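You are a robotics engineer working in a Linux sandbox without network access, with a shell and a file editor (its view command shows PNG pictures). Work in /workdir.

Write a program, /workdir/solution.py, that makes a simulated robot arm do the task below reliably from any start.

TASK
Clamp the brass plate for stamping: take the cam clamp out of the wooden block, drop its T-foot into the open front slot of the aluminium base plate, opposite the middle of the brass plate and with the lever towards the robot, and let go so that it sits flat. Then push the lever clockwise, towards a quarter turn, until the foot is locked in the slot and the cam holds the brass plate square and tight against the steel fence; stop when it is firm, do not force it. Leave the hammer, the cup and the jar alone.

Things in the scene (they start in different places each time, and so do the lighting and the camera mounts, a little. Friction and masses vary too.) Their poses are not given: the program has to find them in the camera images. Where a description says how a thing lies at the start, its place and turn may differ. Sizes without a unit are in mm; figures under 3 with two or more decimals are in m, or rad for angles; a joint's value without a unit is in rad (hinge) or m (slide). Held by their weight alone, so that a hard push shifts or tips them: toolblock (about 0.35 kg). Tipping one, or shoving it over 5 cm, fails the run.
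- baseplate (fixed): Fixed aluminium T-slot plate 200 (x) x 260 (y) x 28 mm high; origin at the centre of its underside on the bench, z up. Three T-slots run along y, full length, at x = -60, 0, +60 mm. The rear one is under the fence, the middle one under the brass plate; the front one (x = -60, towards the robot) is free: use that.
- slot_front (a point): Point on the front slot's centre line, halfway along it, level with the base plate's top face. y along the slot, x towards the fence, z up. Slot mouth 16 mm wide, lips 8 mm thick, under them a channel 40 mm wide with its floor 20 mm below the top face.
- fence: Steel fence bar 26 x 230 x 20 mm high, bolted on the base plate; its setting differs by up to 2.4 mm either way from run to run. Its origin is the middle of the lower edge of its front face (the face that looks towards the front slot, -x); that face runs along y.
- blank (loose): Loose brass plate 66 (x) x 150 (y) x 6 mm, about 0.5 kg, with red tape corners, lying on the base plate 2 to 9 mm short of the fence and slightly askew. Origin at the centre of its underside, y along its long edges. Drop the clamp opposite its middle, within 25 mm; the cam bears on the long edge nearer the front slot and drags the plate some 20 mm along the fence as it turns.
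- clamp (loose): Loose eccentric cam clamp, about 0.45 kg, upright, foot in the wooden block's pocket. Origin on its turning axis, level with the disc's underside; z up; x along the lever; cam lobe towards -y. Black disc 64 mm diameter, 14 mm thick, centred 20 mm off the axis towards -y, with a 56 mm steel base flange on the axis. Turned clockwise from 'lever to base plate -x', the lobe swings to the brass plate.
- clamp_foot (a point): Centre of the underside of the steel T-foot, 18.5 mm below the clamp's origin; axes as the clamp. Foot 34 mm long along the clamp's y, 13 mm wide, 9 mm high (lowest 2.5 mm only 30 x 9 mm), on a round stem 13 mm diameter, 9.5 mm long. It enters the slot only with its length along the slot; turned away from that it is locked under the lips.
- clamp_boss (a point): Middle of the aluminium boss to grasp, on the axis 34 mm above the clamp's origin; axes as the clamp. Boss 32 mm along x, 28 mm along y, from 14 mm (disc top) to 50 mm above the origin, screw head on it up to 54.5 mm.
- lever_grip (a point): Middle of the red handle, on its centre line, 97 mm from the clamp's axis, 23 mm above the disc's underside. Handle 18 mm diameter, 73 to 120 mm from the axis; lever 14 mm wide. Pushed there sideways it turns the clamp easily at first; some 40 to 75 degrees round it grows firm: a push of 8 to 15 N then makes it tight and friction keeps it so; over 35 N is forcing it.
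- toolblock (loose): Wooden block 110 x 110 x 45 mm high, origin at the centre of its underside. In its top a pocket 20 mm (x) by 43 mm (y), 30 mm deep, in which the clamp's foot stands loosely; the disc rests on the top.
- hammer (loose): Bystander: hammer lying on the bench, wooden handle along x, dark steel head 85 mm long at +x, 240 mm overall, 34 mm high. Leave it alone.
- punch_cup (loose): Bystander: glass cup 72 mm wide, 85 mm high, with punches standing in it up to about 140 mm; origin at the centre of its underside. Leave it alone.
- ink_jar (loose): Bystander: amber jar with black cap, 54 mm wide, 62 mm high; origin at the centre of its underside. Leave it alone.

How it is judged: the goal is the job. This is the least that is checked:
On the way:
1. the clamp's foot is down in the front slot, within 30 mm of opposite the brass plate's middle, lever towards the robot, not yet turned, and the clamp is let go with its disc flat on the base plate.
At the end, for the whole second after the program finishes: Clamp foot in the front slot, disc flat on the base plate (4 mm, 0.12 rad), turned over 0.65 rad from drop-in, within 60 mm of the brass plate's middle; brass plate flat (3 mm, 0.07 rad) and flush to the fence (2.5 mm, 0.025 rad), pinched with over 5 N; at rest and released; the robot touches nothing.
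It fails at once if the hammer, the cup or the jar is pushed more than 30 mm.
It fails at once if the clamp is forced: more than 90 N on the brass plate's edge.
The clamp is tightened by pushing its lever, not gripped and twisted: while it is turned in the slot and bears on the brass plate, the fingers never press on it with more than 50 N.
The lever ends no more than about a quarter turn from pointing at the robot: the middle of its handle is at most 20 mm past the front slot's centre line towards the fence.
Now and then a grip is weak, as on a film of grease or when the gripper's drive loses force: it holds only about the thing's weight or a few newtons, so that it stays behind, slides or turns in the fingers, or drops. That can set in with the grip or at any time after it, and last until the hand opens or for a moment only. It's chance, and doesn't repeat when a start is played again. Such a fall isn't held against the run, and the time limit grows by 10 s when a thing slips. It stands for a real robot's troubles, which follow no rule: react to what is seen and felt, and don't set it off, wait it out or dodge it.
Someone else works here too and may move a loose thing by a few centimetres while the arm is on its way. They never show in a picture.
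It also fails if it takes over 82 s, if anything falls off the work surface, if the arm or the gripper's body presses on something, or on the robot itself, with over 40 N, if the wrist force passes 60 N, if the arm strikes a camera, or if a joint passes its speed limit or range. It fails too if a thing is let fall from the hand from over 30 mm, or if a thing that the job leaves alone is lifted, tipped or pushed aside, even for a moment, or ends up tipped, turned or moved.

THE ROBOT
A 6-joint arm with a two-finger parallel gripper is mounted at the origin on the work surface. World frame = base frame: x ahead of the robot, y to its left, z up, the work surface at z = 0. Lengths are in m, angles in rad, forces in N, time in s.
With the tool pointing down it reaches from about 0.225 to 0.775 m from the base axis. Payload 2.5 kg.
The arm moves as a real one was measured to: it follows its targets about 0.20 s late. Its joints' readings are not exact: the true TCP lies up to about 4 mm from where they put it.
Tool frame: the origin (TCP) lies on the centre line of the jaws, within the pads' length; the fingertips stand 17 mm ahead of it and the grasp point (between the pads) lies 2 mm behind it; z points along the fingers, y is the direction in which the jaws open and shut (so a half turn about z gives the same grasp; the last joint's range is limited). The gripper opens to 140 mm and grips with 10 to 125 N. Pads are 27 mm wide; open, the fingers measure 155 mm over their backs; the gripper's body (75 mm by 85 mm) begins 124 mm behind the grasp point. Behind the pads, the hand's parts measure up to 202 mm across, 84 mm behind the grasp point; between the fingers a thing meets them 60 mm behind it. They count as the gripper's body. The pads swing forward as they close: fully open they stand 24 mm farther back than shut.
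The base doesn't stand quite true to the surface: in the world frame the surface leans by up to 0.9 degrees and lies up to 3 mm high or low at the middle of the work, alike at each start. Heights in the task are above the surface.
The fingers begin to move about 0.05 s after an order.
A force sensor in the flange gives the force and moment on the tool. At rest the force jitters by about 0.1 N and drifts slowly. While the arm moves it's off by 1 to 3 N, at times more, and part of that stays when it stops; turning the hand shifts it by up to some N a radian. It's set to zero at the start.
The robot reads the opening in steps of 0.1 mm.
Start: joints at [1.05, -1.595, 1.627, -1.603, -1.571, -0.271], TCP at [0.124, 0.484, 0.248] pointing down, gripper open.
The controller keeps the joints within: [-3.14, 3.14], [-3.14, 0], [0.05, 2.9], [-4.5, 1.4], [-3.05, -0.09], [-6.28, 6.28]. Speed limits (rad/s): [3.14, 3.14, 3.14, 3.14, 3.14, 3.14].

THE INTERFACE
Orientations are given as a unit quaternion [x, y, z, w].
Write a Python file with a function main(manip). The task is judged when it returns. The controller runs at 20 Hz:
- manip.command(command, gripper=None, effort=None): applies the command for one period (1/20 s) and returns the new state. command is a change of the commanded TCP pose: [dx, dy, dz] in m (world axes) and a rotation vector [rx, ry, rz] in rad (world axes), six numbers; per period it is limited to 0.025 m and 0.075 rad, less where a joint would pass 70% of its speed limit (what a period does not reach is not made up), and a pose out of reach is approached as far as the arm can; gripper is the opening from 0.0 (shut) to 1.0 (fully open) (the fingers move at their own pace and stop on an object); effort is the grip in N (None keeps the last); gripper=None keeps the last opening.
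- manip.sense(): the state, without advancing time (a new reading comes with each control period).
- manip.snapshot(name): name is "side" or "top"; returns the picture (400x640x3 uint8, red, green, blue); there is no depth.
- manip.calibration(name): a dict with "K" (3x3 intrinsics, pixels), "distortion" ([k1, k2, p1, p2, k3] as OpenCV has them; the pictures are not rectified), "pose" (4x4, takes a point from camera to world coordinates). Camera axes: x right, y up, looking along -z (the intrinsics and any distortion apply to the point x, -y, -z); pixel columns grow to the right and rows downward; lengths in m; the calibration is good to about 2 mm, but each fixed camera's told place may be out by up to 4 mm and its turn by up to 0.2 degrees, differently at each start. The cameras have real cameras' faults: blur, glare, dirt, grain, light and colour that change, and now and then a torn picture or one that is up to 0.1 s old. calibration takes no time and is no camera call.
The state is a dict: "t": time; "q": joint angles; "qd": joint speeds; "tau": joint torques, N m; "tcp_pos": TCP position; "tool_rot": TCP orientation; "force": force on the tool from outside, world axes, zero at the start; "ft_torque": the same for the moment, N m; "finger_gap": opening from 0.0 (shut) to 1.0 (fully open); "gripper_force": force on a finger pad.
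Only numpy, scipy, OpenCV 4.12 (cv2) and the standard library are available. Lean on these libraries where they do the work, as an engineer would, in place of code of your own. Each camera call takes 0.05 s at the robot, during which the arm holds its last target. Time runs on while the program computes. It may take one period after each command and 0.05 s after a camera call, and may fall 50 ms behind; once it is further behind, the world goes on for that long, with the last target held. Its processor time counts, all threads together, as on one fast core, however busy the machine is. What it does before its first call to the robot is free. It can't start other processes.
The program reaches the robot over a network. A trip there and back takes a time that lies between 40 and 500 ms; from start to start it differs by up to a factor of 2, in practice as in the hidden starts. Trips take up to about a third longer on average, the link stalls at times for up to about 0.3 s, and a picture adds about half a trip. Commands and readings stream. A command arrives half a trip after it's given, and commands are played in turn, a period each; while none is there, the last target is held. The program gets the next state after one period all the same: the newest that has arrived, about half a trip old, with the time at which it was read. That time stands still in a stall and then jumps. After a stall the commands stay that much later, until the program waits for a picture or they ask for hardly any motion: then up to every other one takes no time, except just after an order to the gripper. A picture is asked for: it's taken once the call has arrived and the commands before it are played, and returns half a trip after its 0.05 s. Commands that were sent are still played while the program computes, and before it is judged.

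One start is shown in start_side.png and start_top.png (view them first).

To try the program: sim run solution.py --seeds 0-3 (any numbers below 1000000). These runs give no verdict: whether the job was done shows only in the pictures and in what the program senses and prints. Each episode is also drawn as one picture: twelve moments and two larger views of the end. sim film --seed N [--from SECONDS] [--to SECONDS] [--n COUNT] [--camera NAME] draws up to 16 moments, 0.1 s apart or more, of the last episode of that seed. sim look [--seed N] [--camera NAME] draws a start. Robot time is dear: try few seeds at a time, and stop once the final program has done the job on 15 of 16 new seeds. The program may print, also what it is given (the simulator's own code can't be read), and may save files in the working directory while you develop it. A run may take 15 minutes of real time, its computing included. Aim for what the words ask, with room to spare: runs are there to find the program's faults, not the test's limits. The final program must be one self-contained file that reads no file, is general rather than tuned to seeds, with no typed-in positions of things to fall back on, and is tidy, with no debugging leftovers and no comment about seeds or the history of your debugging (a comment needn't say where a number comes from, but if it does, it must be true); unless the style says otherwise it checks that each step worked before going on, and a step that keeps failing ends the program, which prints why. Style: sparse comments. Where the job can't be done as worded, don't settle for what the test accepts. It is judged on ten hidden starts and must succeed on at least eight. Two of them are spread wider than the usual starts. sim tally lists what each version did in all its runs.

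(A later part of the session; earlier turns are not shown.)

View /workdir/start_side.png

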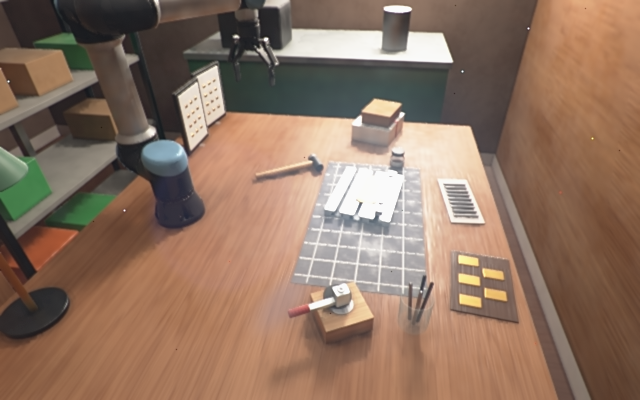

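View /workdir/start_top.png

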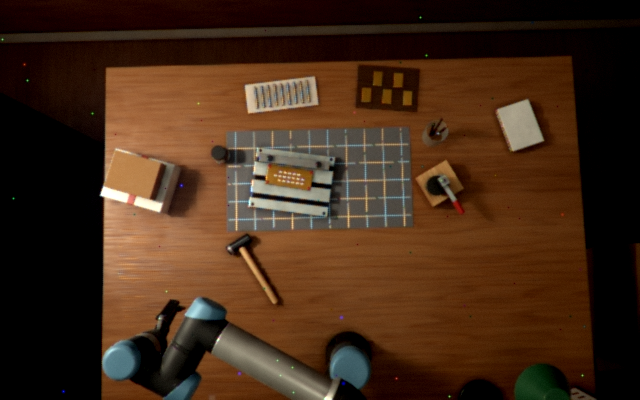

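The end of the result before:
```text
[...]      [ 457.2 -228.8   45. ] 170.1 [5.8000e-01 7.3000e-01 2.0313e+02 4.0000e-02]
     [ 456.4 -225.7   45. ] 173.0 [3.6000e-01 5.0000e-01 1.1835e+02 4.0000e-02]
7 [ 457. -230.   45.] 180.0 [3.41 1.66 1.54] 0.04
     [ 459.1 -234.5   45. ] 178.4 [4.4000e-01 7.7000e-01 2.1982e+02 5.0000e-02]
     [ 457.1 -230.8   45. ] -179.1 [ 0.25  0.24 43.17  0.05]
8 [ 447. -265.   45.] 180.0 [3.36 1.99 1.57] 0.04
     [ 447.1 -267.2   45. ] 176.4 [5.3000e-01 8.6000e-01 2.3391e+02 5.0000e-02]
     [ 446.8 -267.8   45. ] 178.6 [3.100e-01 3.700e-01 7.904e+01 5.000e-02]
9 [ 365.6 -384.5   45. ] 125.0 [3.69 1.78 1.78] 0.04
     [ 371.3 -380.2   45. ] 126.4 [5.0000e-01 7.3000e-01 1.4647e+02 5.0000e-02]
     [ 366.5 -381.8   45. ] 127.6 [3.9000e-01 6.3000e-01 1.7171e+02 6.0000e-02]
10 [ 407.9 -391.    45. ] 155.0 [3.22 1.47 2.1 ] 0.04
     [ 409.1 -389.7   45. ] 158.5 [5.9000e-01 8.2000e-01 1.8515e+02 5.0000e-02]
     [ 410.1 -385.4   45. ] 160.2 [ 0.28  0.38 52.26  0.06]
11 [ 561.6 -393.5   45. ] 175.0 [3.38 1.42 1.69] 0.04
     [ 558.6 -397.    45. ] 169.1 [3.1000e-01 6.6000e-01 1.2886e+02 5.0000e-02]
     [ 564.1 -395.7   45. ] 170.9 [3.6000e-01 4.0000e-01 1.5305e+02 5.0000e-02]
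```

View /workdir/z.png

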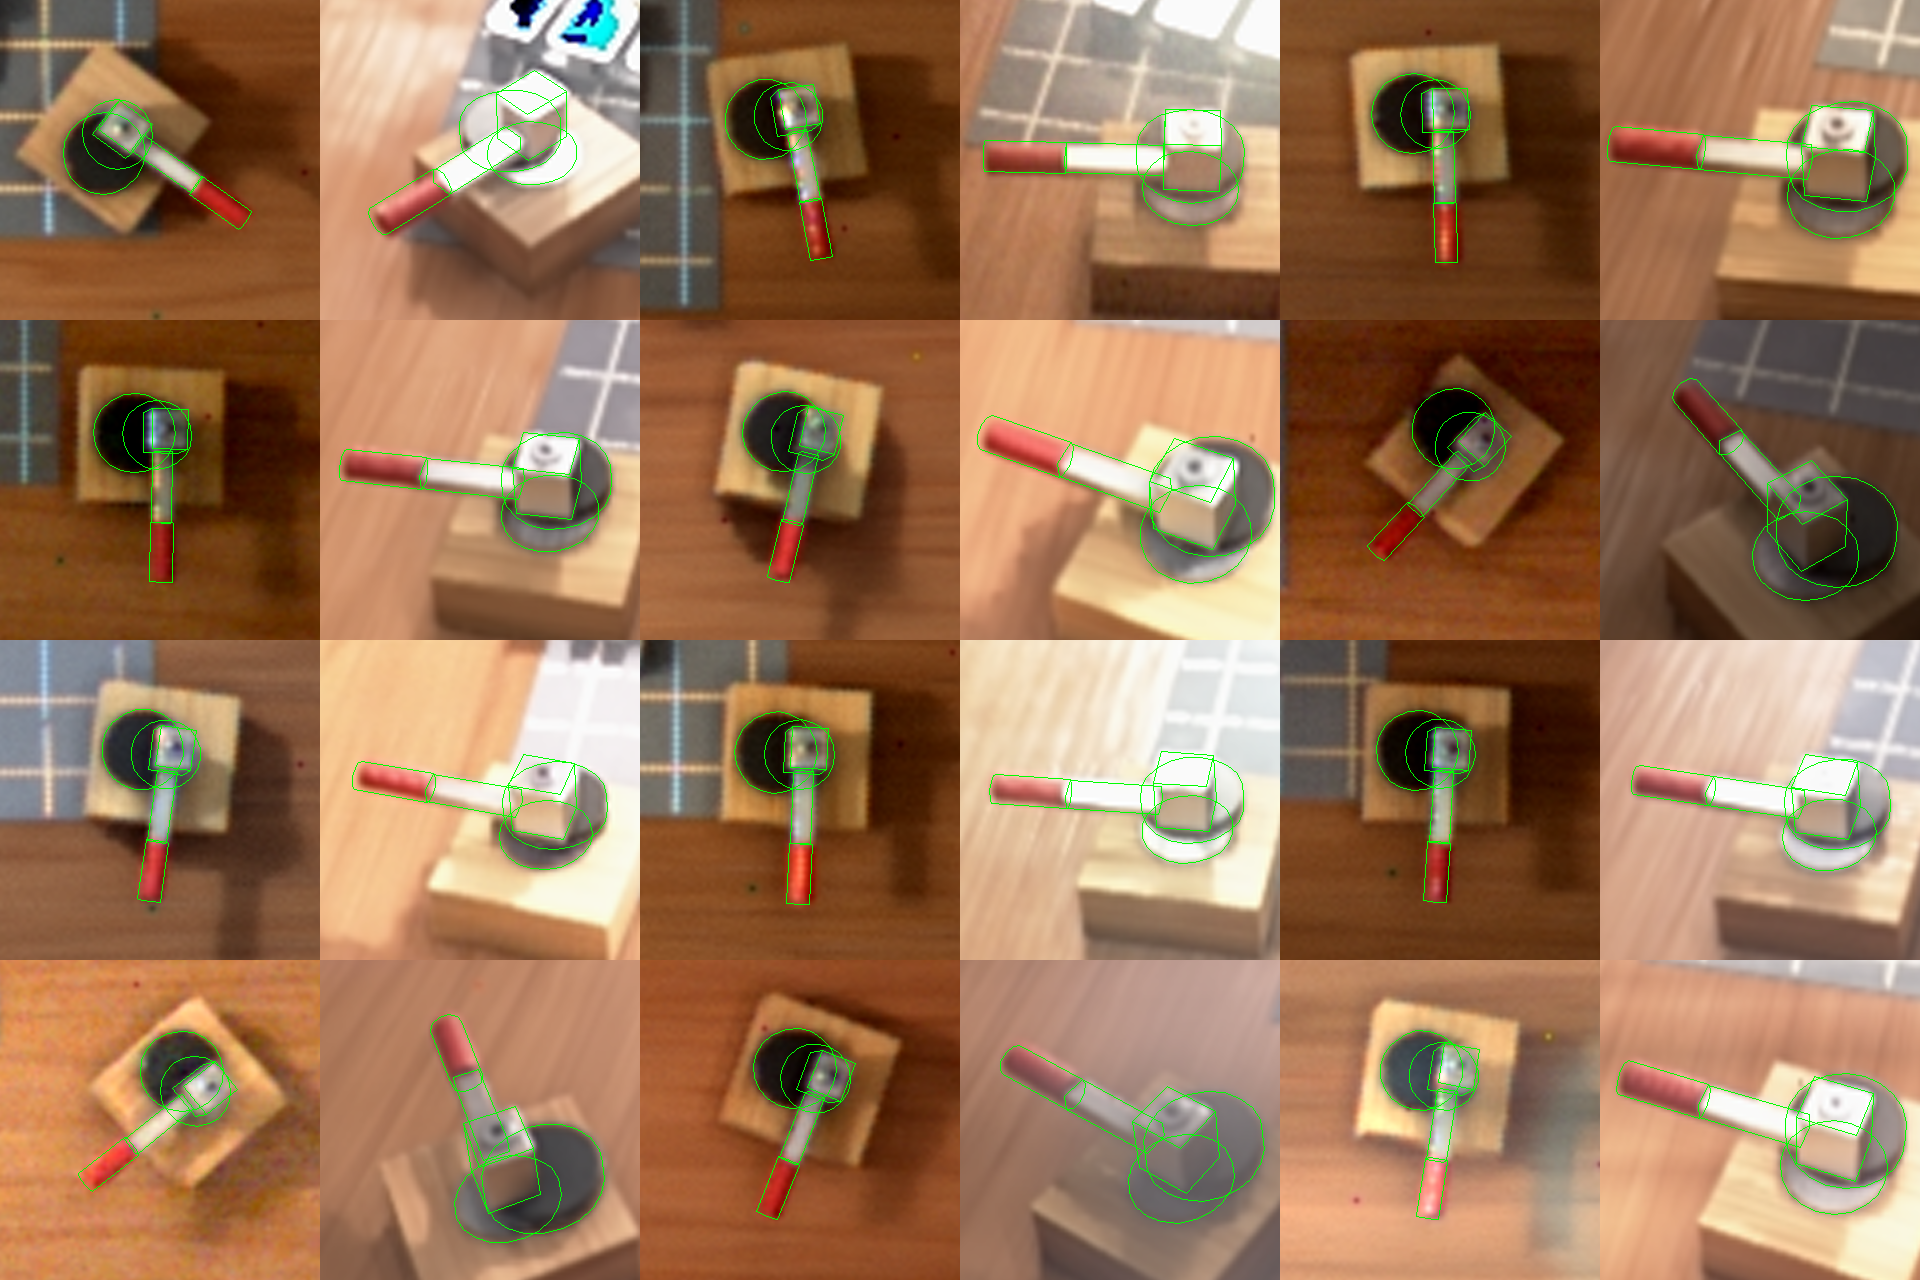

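```bash
cd /workdir; cat > exp1.py <<'E'

import pickle
DT=0.05
def down(yaw): return yaw_matrix(yaw)@np.diag([1.,-1,-1])
class Arm:
    def __init__(s,m):
        s.m=m; s.s=m.sense(); s.cmd=s.tcp; s.log=[]; s.tag=''; s.pics=[]
    @property
    def tcp(s): return Pose(s.s['tcp_pos'],Rotation.from_quat(s.s['tool_rot']).as_matrix())
    def step(s,target=None,**k):
        target=target or s.cmd
        d=np.r_[target.pos-s.cmd.pos,Rotation.from_matrix(target.rot@s.cmd.rot.T).as_rotvec()]
        s.s=s.m.command(d,**k); s.cmd=target
        s.log.append(dict(s.s,cmd=target.pos.copy(),tag=s.tag))
    def wait(s,t,**k):
        for i in range(int(t/DT)): s.step(**k); k={}
    def move(s,pos,rot=None,v=.3,w=1.):
        a=s.cmd; rot=a.rot if rot is None else rot
        rv=Rotation.from_matrix(rot@a.rot.T).as_rotvec()
        n=int(max(1.57*np.linalg.norm(pos-a.pos)/v,1.57*np.linalg.norm(rv)/w,.4)/DT)
        for i in range(1,n+1):
            u=.5-.5*np.cos(np.pi*i/n)
            s.step(Pose(a.pos+u*(pos-a.pos),Rotation.from_rotvec(u*rv).as_matrix()@a.rot))
    def touch(s,d,dist,v,f):
        s.wait(.6); f0=np.mean([l['force'] for l in s.log[-4:]],0)
        for i in range(int(dist/v/DT)):
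            s.step(Pose(s.cmd.pos+d*v*DT,s.cmd.rot))
            if -(s.s['force']-f0)@d>f:
                p=s.tcp.pos; s.step(Pose(s.cmd.pos+d*((p-s.cmd.pos)@d),s.cmd.rot)); s.wait(.6); return p
def main(m):
    a=Arm(m); cams={n:Camera(m.calibration(n)) for n in('top','side')}
    def look():
        r=[(c,c.undistort(m.snapshot(n)).astype(np.float32)) for n,c in cams.items()]
        a.pics.append((a.tag,[x[1].astype(np.uint8) for x in r])); return r
    try:
        sh=look(); P,_=find_plate(*sh[0]); B,_=find_brass(*sh[0],P)
        C=fit_clamp(sh,find_upright_clamp(sh,BLOCK_TOP)[0]); print(P.pos,P.yaw,B.pos,C.pos,C.yaw)
        a.tag='go'; a.step(gripper=.45,effort=80)
        R=down(C.yaw+np.pi)
        a.move(np.array([.45,.1,.25]),down(.4),v=.4); a.move(C.pos+UP*.12,R,v=.4); a.wait(.5)
        sh=look(); C2=fit_clamp(sh[1:],C); print(C2.pos,C2.yaw)
        a.tag='down';a.move(C.pos+UP*.045,v=.1); p=a.touch(-UP,.03,.008,3); print('disc',p-C.pos)
        a.move(p+UP*.007); a.tag='close'; look(); a.wait(1.5,gripper=0); print(a.s)
        a.tag='lift'; a.move(a.cmd.pos+UP*.04,v=.06); a.wait(.6); look(); print(a.s)
        h=p[2]+.007-C.pos[2]+.0185
        a.tag='carry'; R=down(P.yaw); y=B.pos[1]
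        a.move(P([-.084,y,h+.045]),R,v=.25); a.wait(.5); look(); a.move(P([-.084,y,h+.01]),v=.1)
        a.tag='z'; p=a.touch(-UP,.025,.005,3); print('top',P.inv()(p),h); h=P.inv()(p)[2]
        a.tag='m'; a.move(P([-.084,y,h+.005])); a.move(P([-.122,y,h+.005]),v=.1); a.move(P([-.122,y,h-.01]),v=.1)
        a.tag='x'; p=a.touch(P.rot[:,0],.03,.005,3); x=P.inv()(p)[0]; print('edge',x+.1065); look()
        a.tag='m'; a.move(P([x-.003,y,h-.01])); a.move(P([x-.003,y,h+.006])); a.move(P([x+.0465,y,h+.006]),v=.1)
        a.tag='in'; p=a.touch(-UP,.03,.006,5); print('in',P.inv()(p)[2]-h)
        a.tag='open'; a.wait(1,gripper=.45); a.move(a.cmd.pos+UP*.07,v=.15); a.tag='away'
        a.move(P([-.16,y-.12,.1]),v=.25); a.wait(.5,gripper=0); sh=look()
        A=Pose(P([SLOT_X,y,0]),P.yaw+np.pi); A2=fit_clamp(sh[:1],A); print('seated',P.inv()(A2.pos),wrap(A2.yaw-A.yaw))
        def at(phi,z):
            F=A*Pose([0,0,0],-phi); return Pose(F([.097,.0165,z]),down(F.yaw+np.pi))
        z=.012+.017
        a.move(at(-.2,.07).pos,at(-.2,0).rot); a.move(at(-.2,z).pos,v=.1); a.wait(.6); a.tag='push'
        f0=a.s['force']; phi=-.2
        while phi<1.6:
            f=(a.s['force']-f0)@a.tcp.rot[:,1]
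            if abs(f)>13: break
            phi+=(.3 if phi<.45 else .08)*DT; a.step(at(phi,z)); a.log[-1]['phi']=phi
        print('phi',phi); a.tag='hold'; a.wait(1); q=at(phi-.15,z); a.tag='back'; a.move(q.pos); a.wait(.6); a.move(a.cmd.pos+UP*.1); a.move(P([-.16,y-.2,.15]));a.wait(.5); sh=look()
        A2=fit_clamp(sh[:1],A*Pose([0,0,0],-phi)); B=find_brass(*sh[0],P)[0];print('end',P.inv()(A2.pos),wrap(A2.yaw-A.yaw),B.pos,B.yaw)
    finally:
        pickle.dump(dict(log=a.log,pics=a.pics,cal={n:m.calibration(n) for n in cams}),open('/workdir/data/e_%d.pkl'%int(m.calibration('top')['pose'][0,3]*1e5),'wb'))
E
cat vis.py exp1.py > e.py; sim run e.py --seeds 0-1; ls data pics
```

```text
seed 0: ran (57.14 s, 0.32 s of it while the program computed)
  peaks (forces smoothed over 0.04 s; joint_speed as a share of its limit): {'wrist_N': 39.3, 'joint_speed': 0.45}
  printed:
    [0.55734744 0.06698374 0.028     ] -0.2424819728144149 [0.01415497 0.00170797 0.        ] [ 0.4917011  -0.18801533  0.045     ] -2.2031462378887676
    [ 0.48586321 -0.18625065  0.045     ] -2.1886249858169453
    disc [ 4.44168836e-05 -3.32987757e-05  2.66619984e-02]
    {'t': 12.0583, 'q': array([-0.622536, -1.42956 ,  1.900884, -2.042568, -1.570668, -1.560996]), 'qd': array([-0.00031578, -0.00138081,  0.00203969, -0.00119549,  0.00095537,
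           -0.00041997]), 'tau': array([ -0.61108612, -25.08582566, -20.09007435,  -2.88491218,
            -0.16680315,  -0.05783963]), 'tcp_pos': array([ 0.4918606 , -0.18803569,  0.07895296]), 'tool_rot': array([8.91916716e-01, 4.52199644e-01, 1.60111822e-04, 1.69067944e-04]), 'force': array([2.34794149, 0.25424741, 5.16138936]), 'ft_torque': array([ 0.56574477,  0.45683378, -0.06432738]), 'gripper_force': 78.36742267012596, 'finger_gap': 0.1809285714285714}
    {'t': 13.5917, 'q': array([-0.622608, -1.468776,  1.835724, -1.936776, -1.57074 , -1.561044]), 'qd': array([ 0.00089504,  0.00065718, -0.00224612,  0.00114475, -0.00142999,
           -0.00049139]), 'tau': array([-1.92703775e-01, -2.87424052e+01, -2.43870850e+01, -3.12929731e+00,
           -7.39197611e-02, -1.39194320e-02]), 'tcp_pos': array([ 0.49153955, -0.18787933,  0.11819034]), 'tool_rot': array([ 8.91922074e-01,  4.52188875e-01, -1.98140088e-04, -4.42659981e-04]), 'force': array([ 2.49115593, -0.972018  , -4.84858814]), 'ft_torque': array([ 0.0173566 , -0.11199328, -0.01662807]), 'gripper_force': 78.19943622685969, 'finger_gap': 0.1809285714285714}
    top [-0.08420823  0.00167529  0.05448968] 0.0521619984086113
    edge 0.002363170045234078
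    in -0.018633675036225594
    seated [-5.96596957e-02  6.56723680e-03  6.93889390e-18] -0.025068849747865496
    phi 1.1480000000000008
    end [-6.17852994e-02  6.03491521e-03  3.46944695e-18] -1.2705901083407276 [ 0.0208458 -0.0011548  0.       ] -0.008879467634963353
seed 1: ran (57.43 s, 0.3 s of it while the program computed)
  peaks (forces smoothed over 0.04 s; joint_speed as a share of its limit): {'wrist_N': 35.12, 'joint_speed': 0.31}
  printed:
    [0.57094736 0.02155085 0.028     ] 0.2199373715275736 [0.01012098 0.01228406 0.        ] [ 0.52203514 -0.40510194  0.045     ] 2.878030543405465
    [ 0.52316066 -0.40904481  0.045     ] 2.884940193415421
    disc [ 2.88111411e-05 -1.63562132e-05  2.46337599e-02]
    {'t': 13.5417, 'q': array([-0.864264, -1.128096,  1.501776, -1.945836, -1.571148, -0.600588]), 'qd': array([ 0.00156728, -0.0010104 , -0.00080818, -0.00179896,  0.00099065,
            0.00068616]), 'tau': array([ 6.41777409e-01, -3.81848858e+01, -1.99515441e+01, -2.12608321e+00,
            4.15866849e-01,  1.70453502e-02]), 'tcp_pos': array([ 0.52216285, -0.40554712,  0.0772023 ]), 'tool_rot': array([ 9.91321691e-01, -1.31456499e-01,  3.87917846e-04,  5.85334060e-04]), 'force': array([-8.82015883,  0.37696044,  5.1068069 ]), 'ft_torque': array([-0.25985749,  0.35573107, -0.02219098]), 'gripper_force': 79.90961959408196, 'finger_gap': 0.1809285714285714}
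    {'t': 15.1, 'q': array([-0.864132, -1.157544,  1.439868, -1.852272, -1.5708  , -0.600564]), 'qd': array([ 2.67719914e-03, -7.00932414e-05, -3.40789914e-03,  4.05605479e-03,
            1.09596600e-03,  5.30151023e-04]), 'tau': array([ -0.17297432, -43.12756086, -24.62653947,  -2.96544706,
            -0.04649026,   0.05703825]), 'tcp_pos': array([ 0.52192947, -0.40496695,  0.11606595]), 'tool_rot': array([ 9.91328960e-01, -1.31402869e-01, -3.16638651e-04, -2.82237337e-04]), 'force': array([-8.03137327,  0.97515657, -4.03787942]), 'ft_torque': array([-0.00938561,  0.0404511 , -0.04622027]), 'gripper_force': 79.11109207877644, 'finger_gap': 0.1809285714285714}
    top [-0.08422966  0.01240409  0.05408406] 0.05013375991692401
    edge -0.0011645355128587082
    in -0.018606143253545024
    seated [-0.05608738  0.0218298   0.        ] 0.16738944902239927
    phi 1.0160000000000007
    end [-6.51929376e-02  1.67704880e-02  3.46944695e-18] -1.1049225740125443 [0.01469738 0.01008287 0.        ] 0.006553170686748984
seed 0 drawn, picture: /workdir/pics/film_14_0.png
seed 1 drawn, picture: /workdir/pics/film_14_1.png
2 run
data:
c0.pkl
c1.pkl
c10.pkl
c11.pkl
c2.pkl
c3.pkl
c4.pkl
c5.pkl
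c6.pkl
c7.pkl
c8.pkl
c9.pkl
e_28577.pkl
e_30072.pkl

pics:
film_14_0.png
film_14_1.png
look_1.png
```

View /workdir/pics/film_14_1.png

```bash
cd /workdir; python3 -c "import matplotlib" ; cat > pl.py <<'E'
import pickle,sys,numpy as np,cv2,dbg
def plot(L,W=1900):
    t=np.array([l['t'] for l in L]);o=[]
    series=[np.array([l['force'] for l in L]),np.array([l['ft_torque'] for l in L]),np.clip(np.array([l['cmd']-l['tcp_pos'] for l in L])*1e3,-5,5),np.array([[l['gripper_force'],l['finger_gap']*140] for l in L])]
    for S in series:
        im=np.full((250,W,3),255,np.uint8);lo,hi=S.min(),S.max()
        X=((t-t[0])/(t[-1]-t[0])*(W-50)+45).astype(int);Y=lambda v:(240-(v-lo)/(hi-lo+1e-9)*220).astype(int)
        for v in np.linspace(lo,hi,7):cv2.line(im,(45,Y(v)),(W,Y(v)),(220,)*3);cv2.putText(im,'%.2g'%v,(0,Y(v)),0,.4,(0,0,0))
        for i in range(len(L)):
            if i==0 or L[i]['tag']!=L[i-1]['tag']:cv2.line(im,(X[i],0),(X[i],250),(180,)*3);cv2.putText(im,L[i]['tag']+' %.0f'%t[i],(X[i],12),0,.4,(0,0,0))
        for k in range(S.shape[1]):cv2.polylines(im,[np.c_[X,Y(S[:,k])].astype(np.int32)],False,[(0,0,255),(0,160,0),(255,0,0)][k])
        o.append(im)
    return np.vstack(o)
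if __name__=='__main__':
    cv2.imwrite('z.png',np.vstack([plot(pickle.load(open(f,'rb'))['log']) for f in sys.argv[1:]]))
    d=pickle.load(open(sys.argv[1],'rb'))
    cv2.imwrite('z2.png',dbg.grid([i[...,::-1] for t,p in d['pics'] for i in p][:18],3))
E
python3 pl.py data/e_28577.pkl data/e_30072.pkl
```

View /workdir/z.png

View /workdir/z2.png

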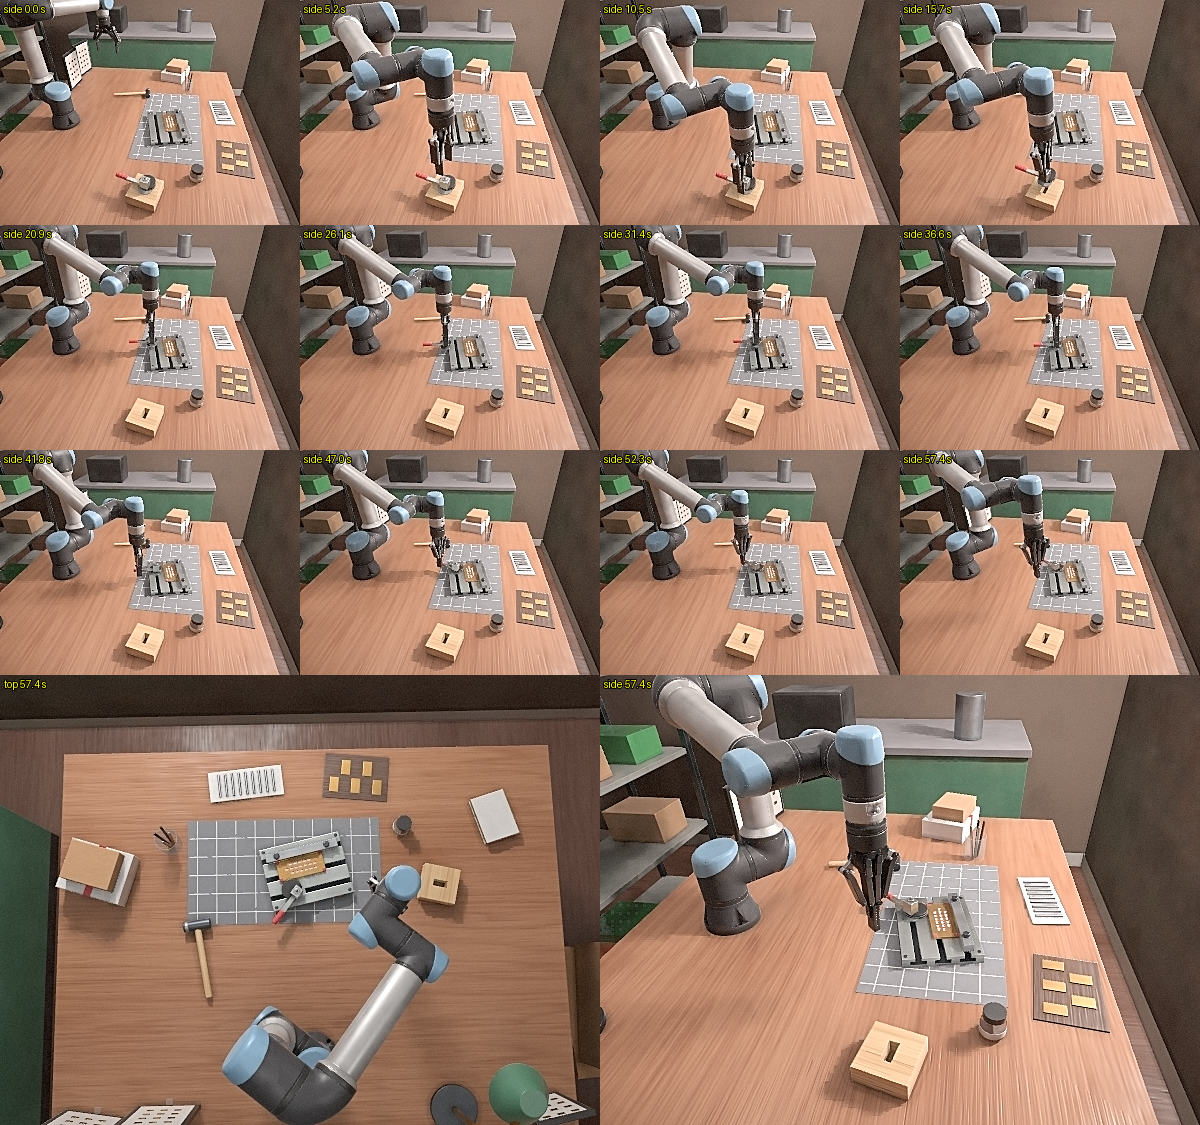

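```text
Traceback (most recent call last):
  File "<string>", line 1, in <module>
    import matplotlib
ModuleNotFoundError: No module named 'matplotlib'
```

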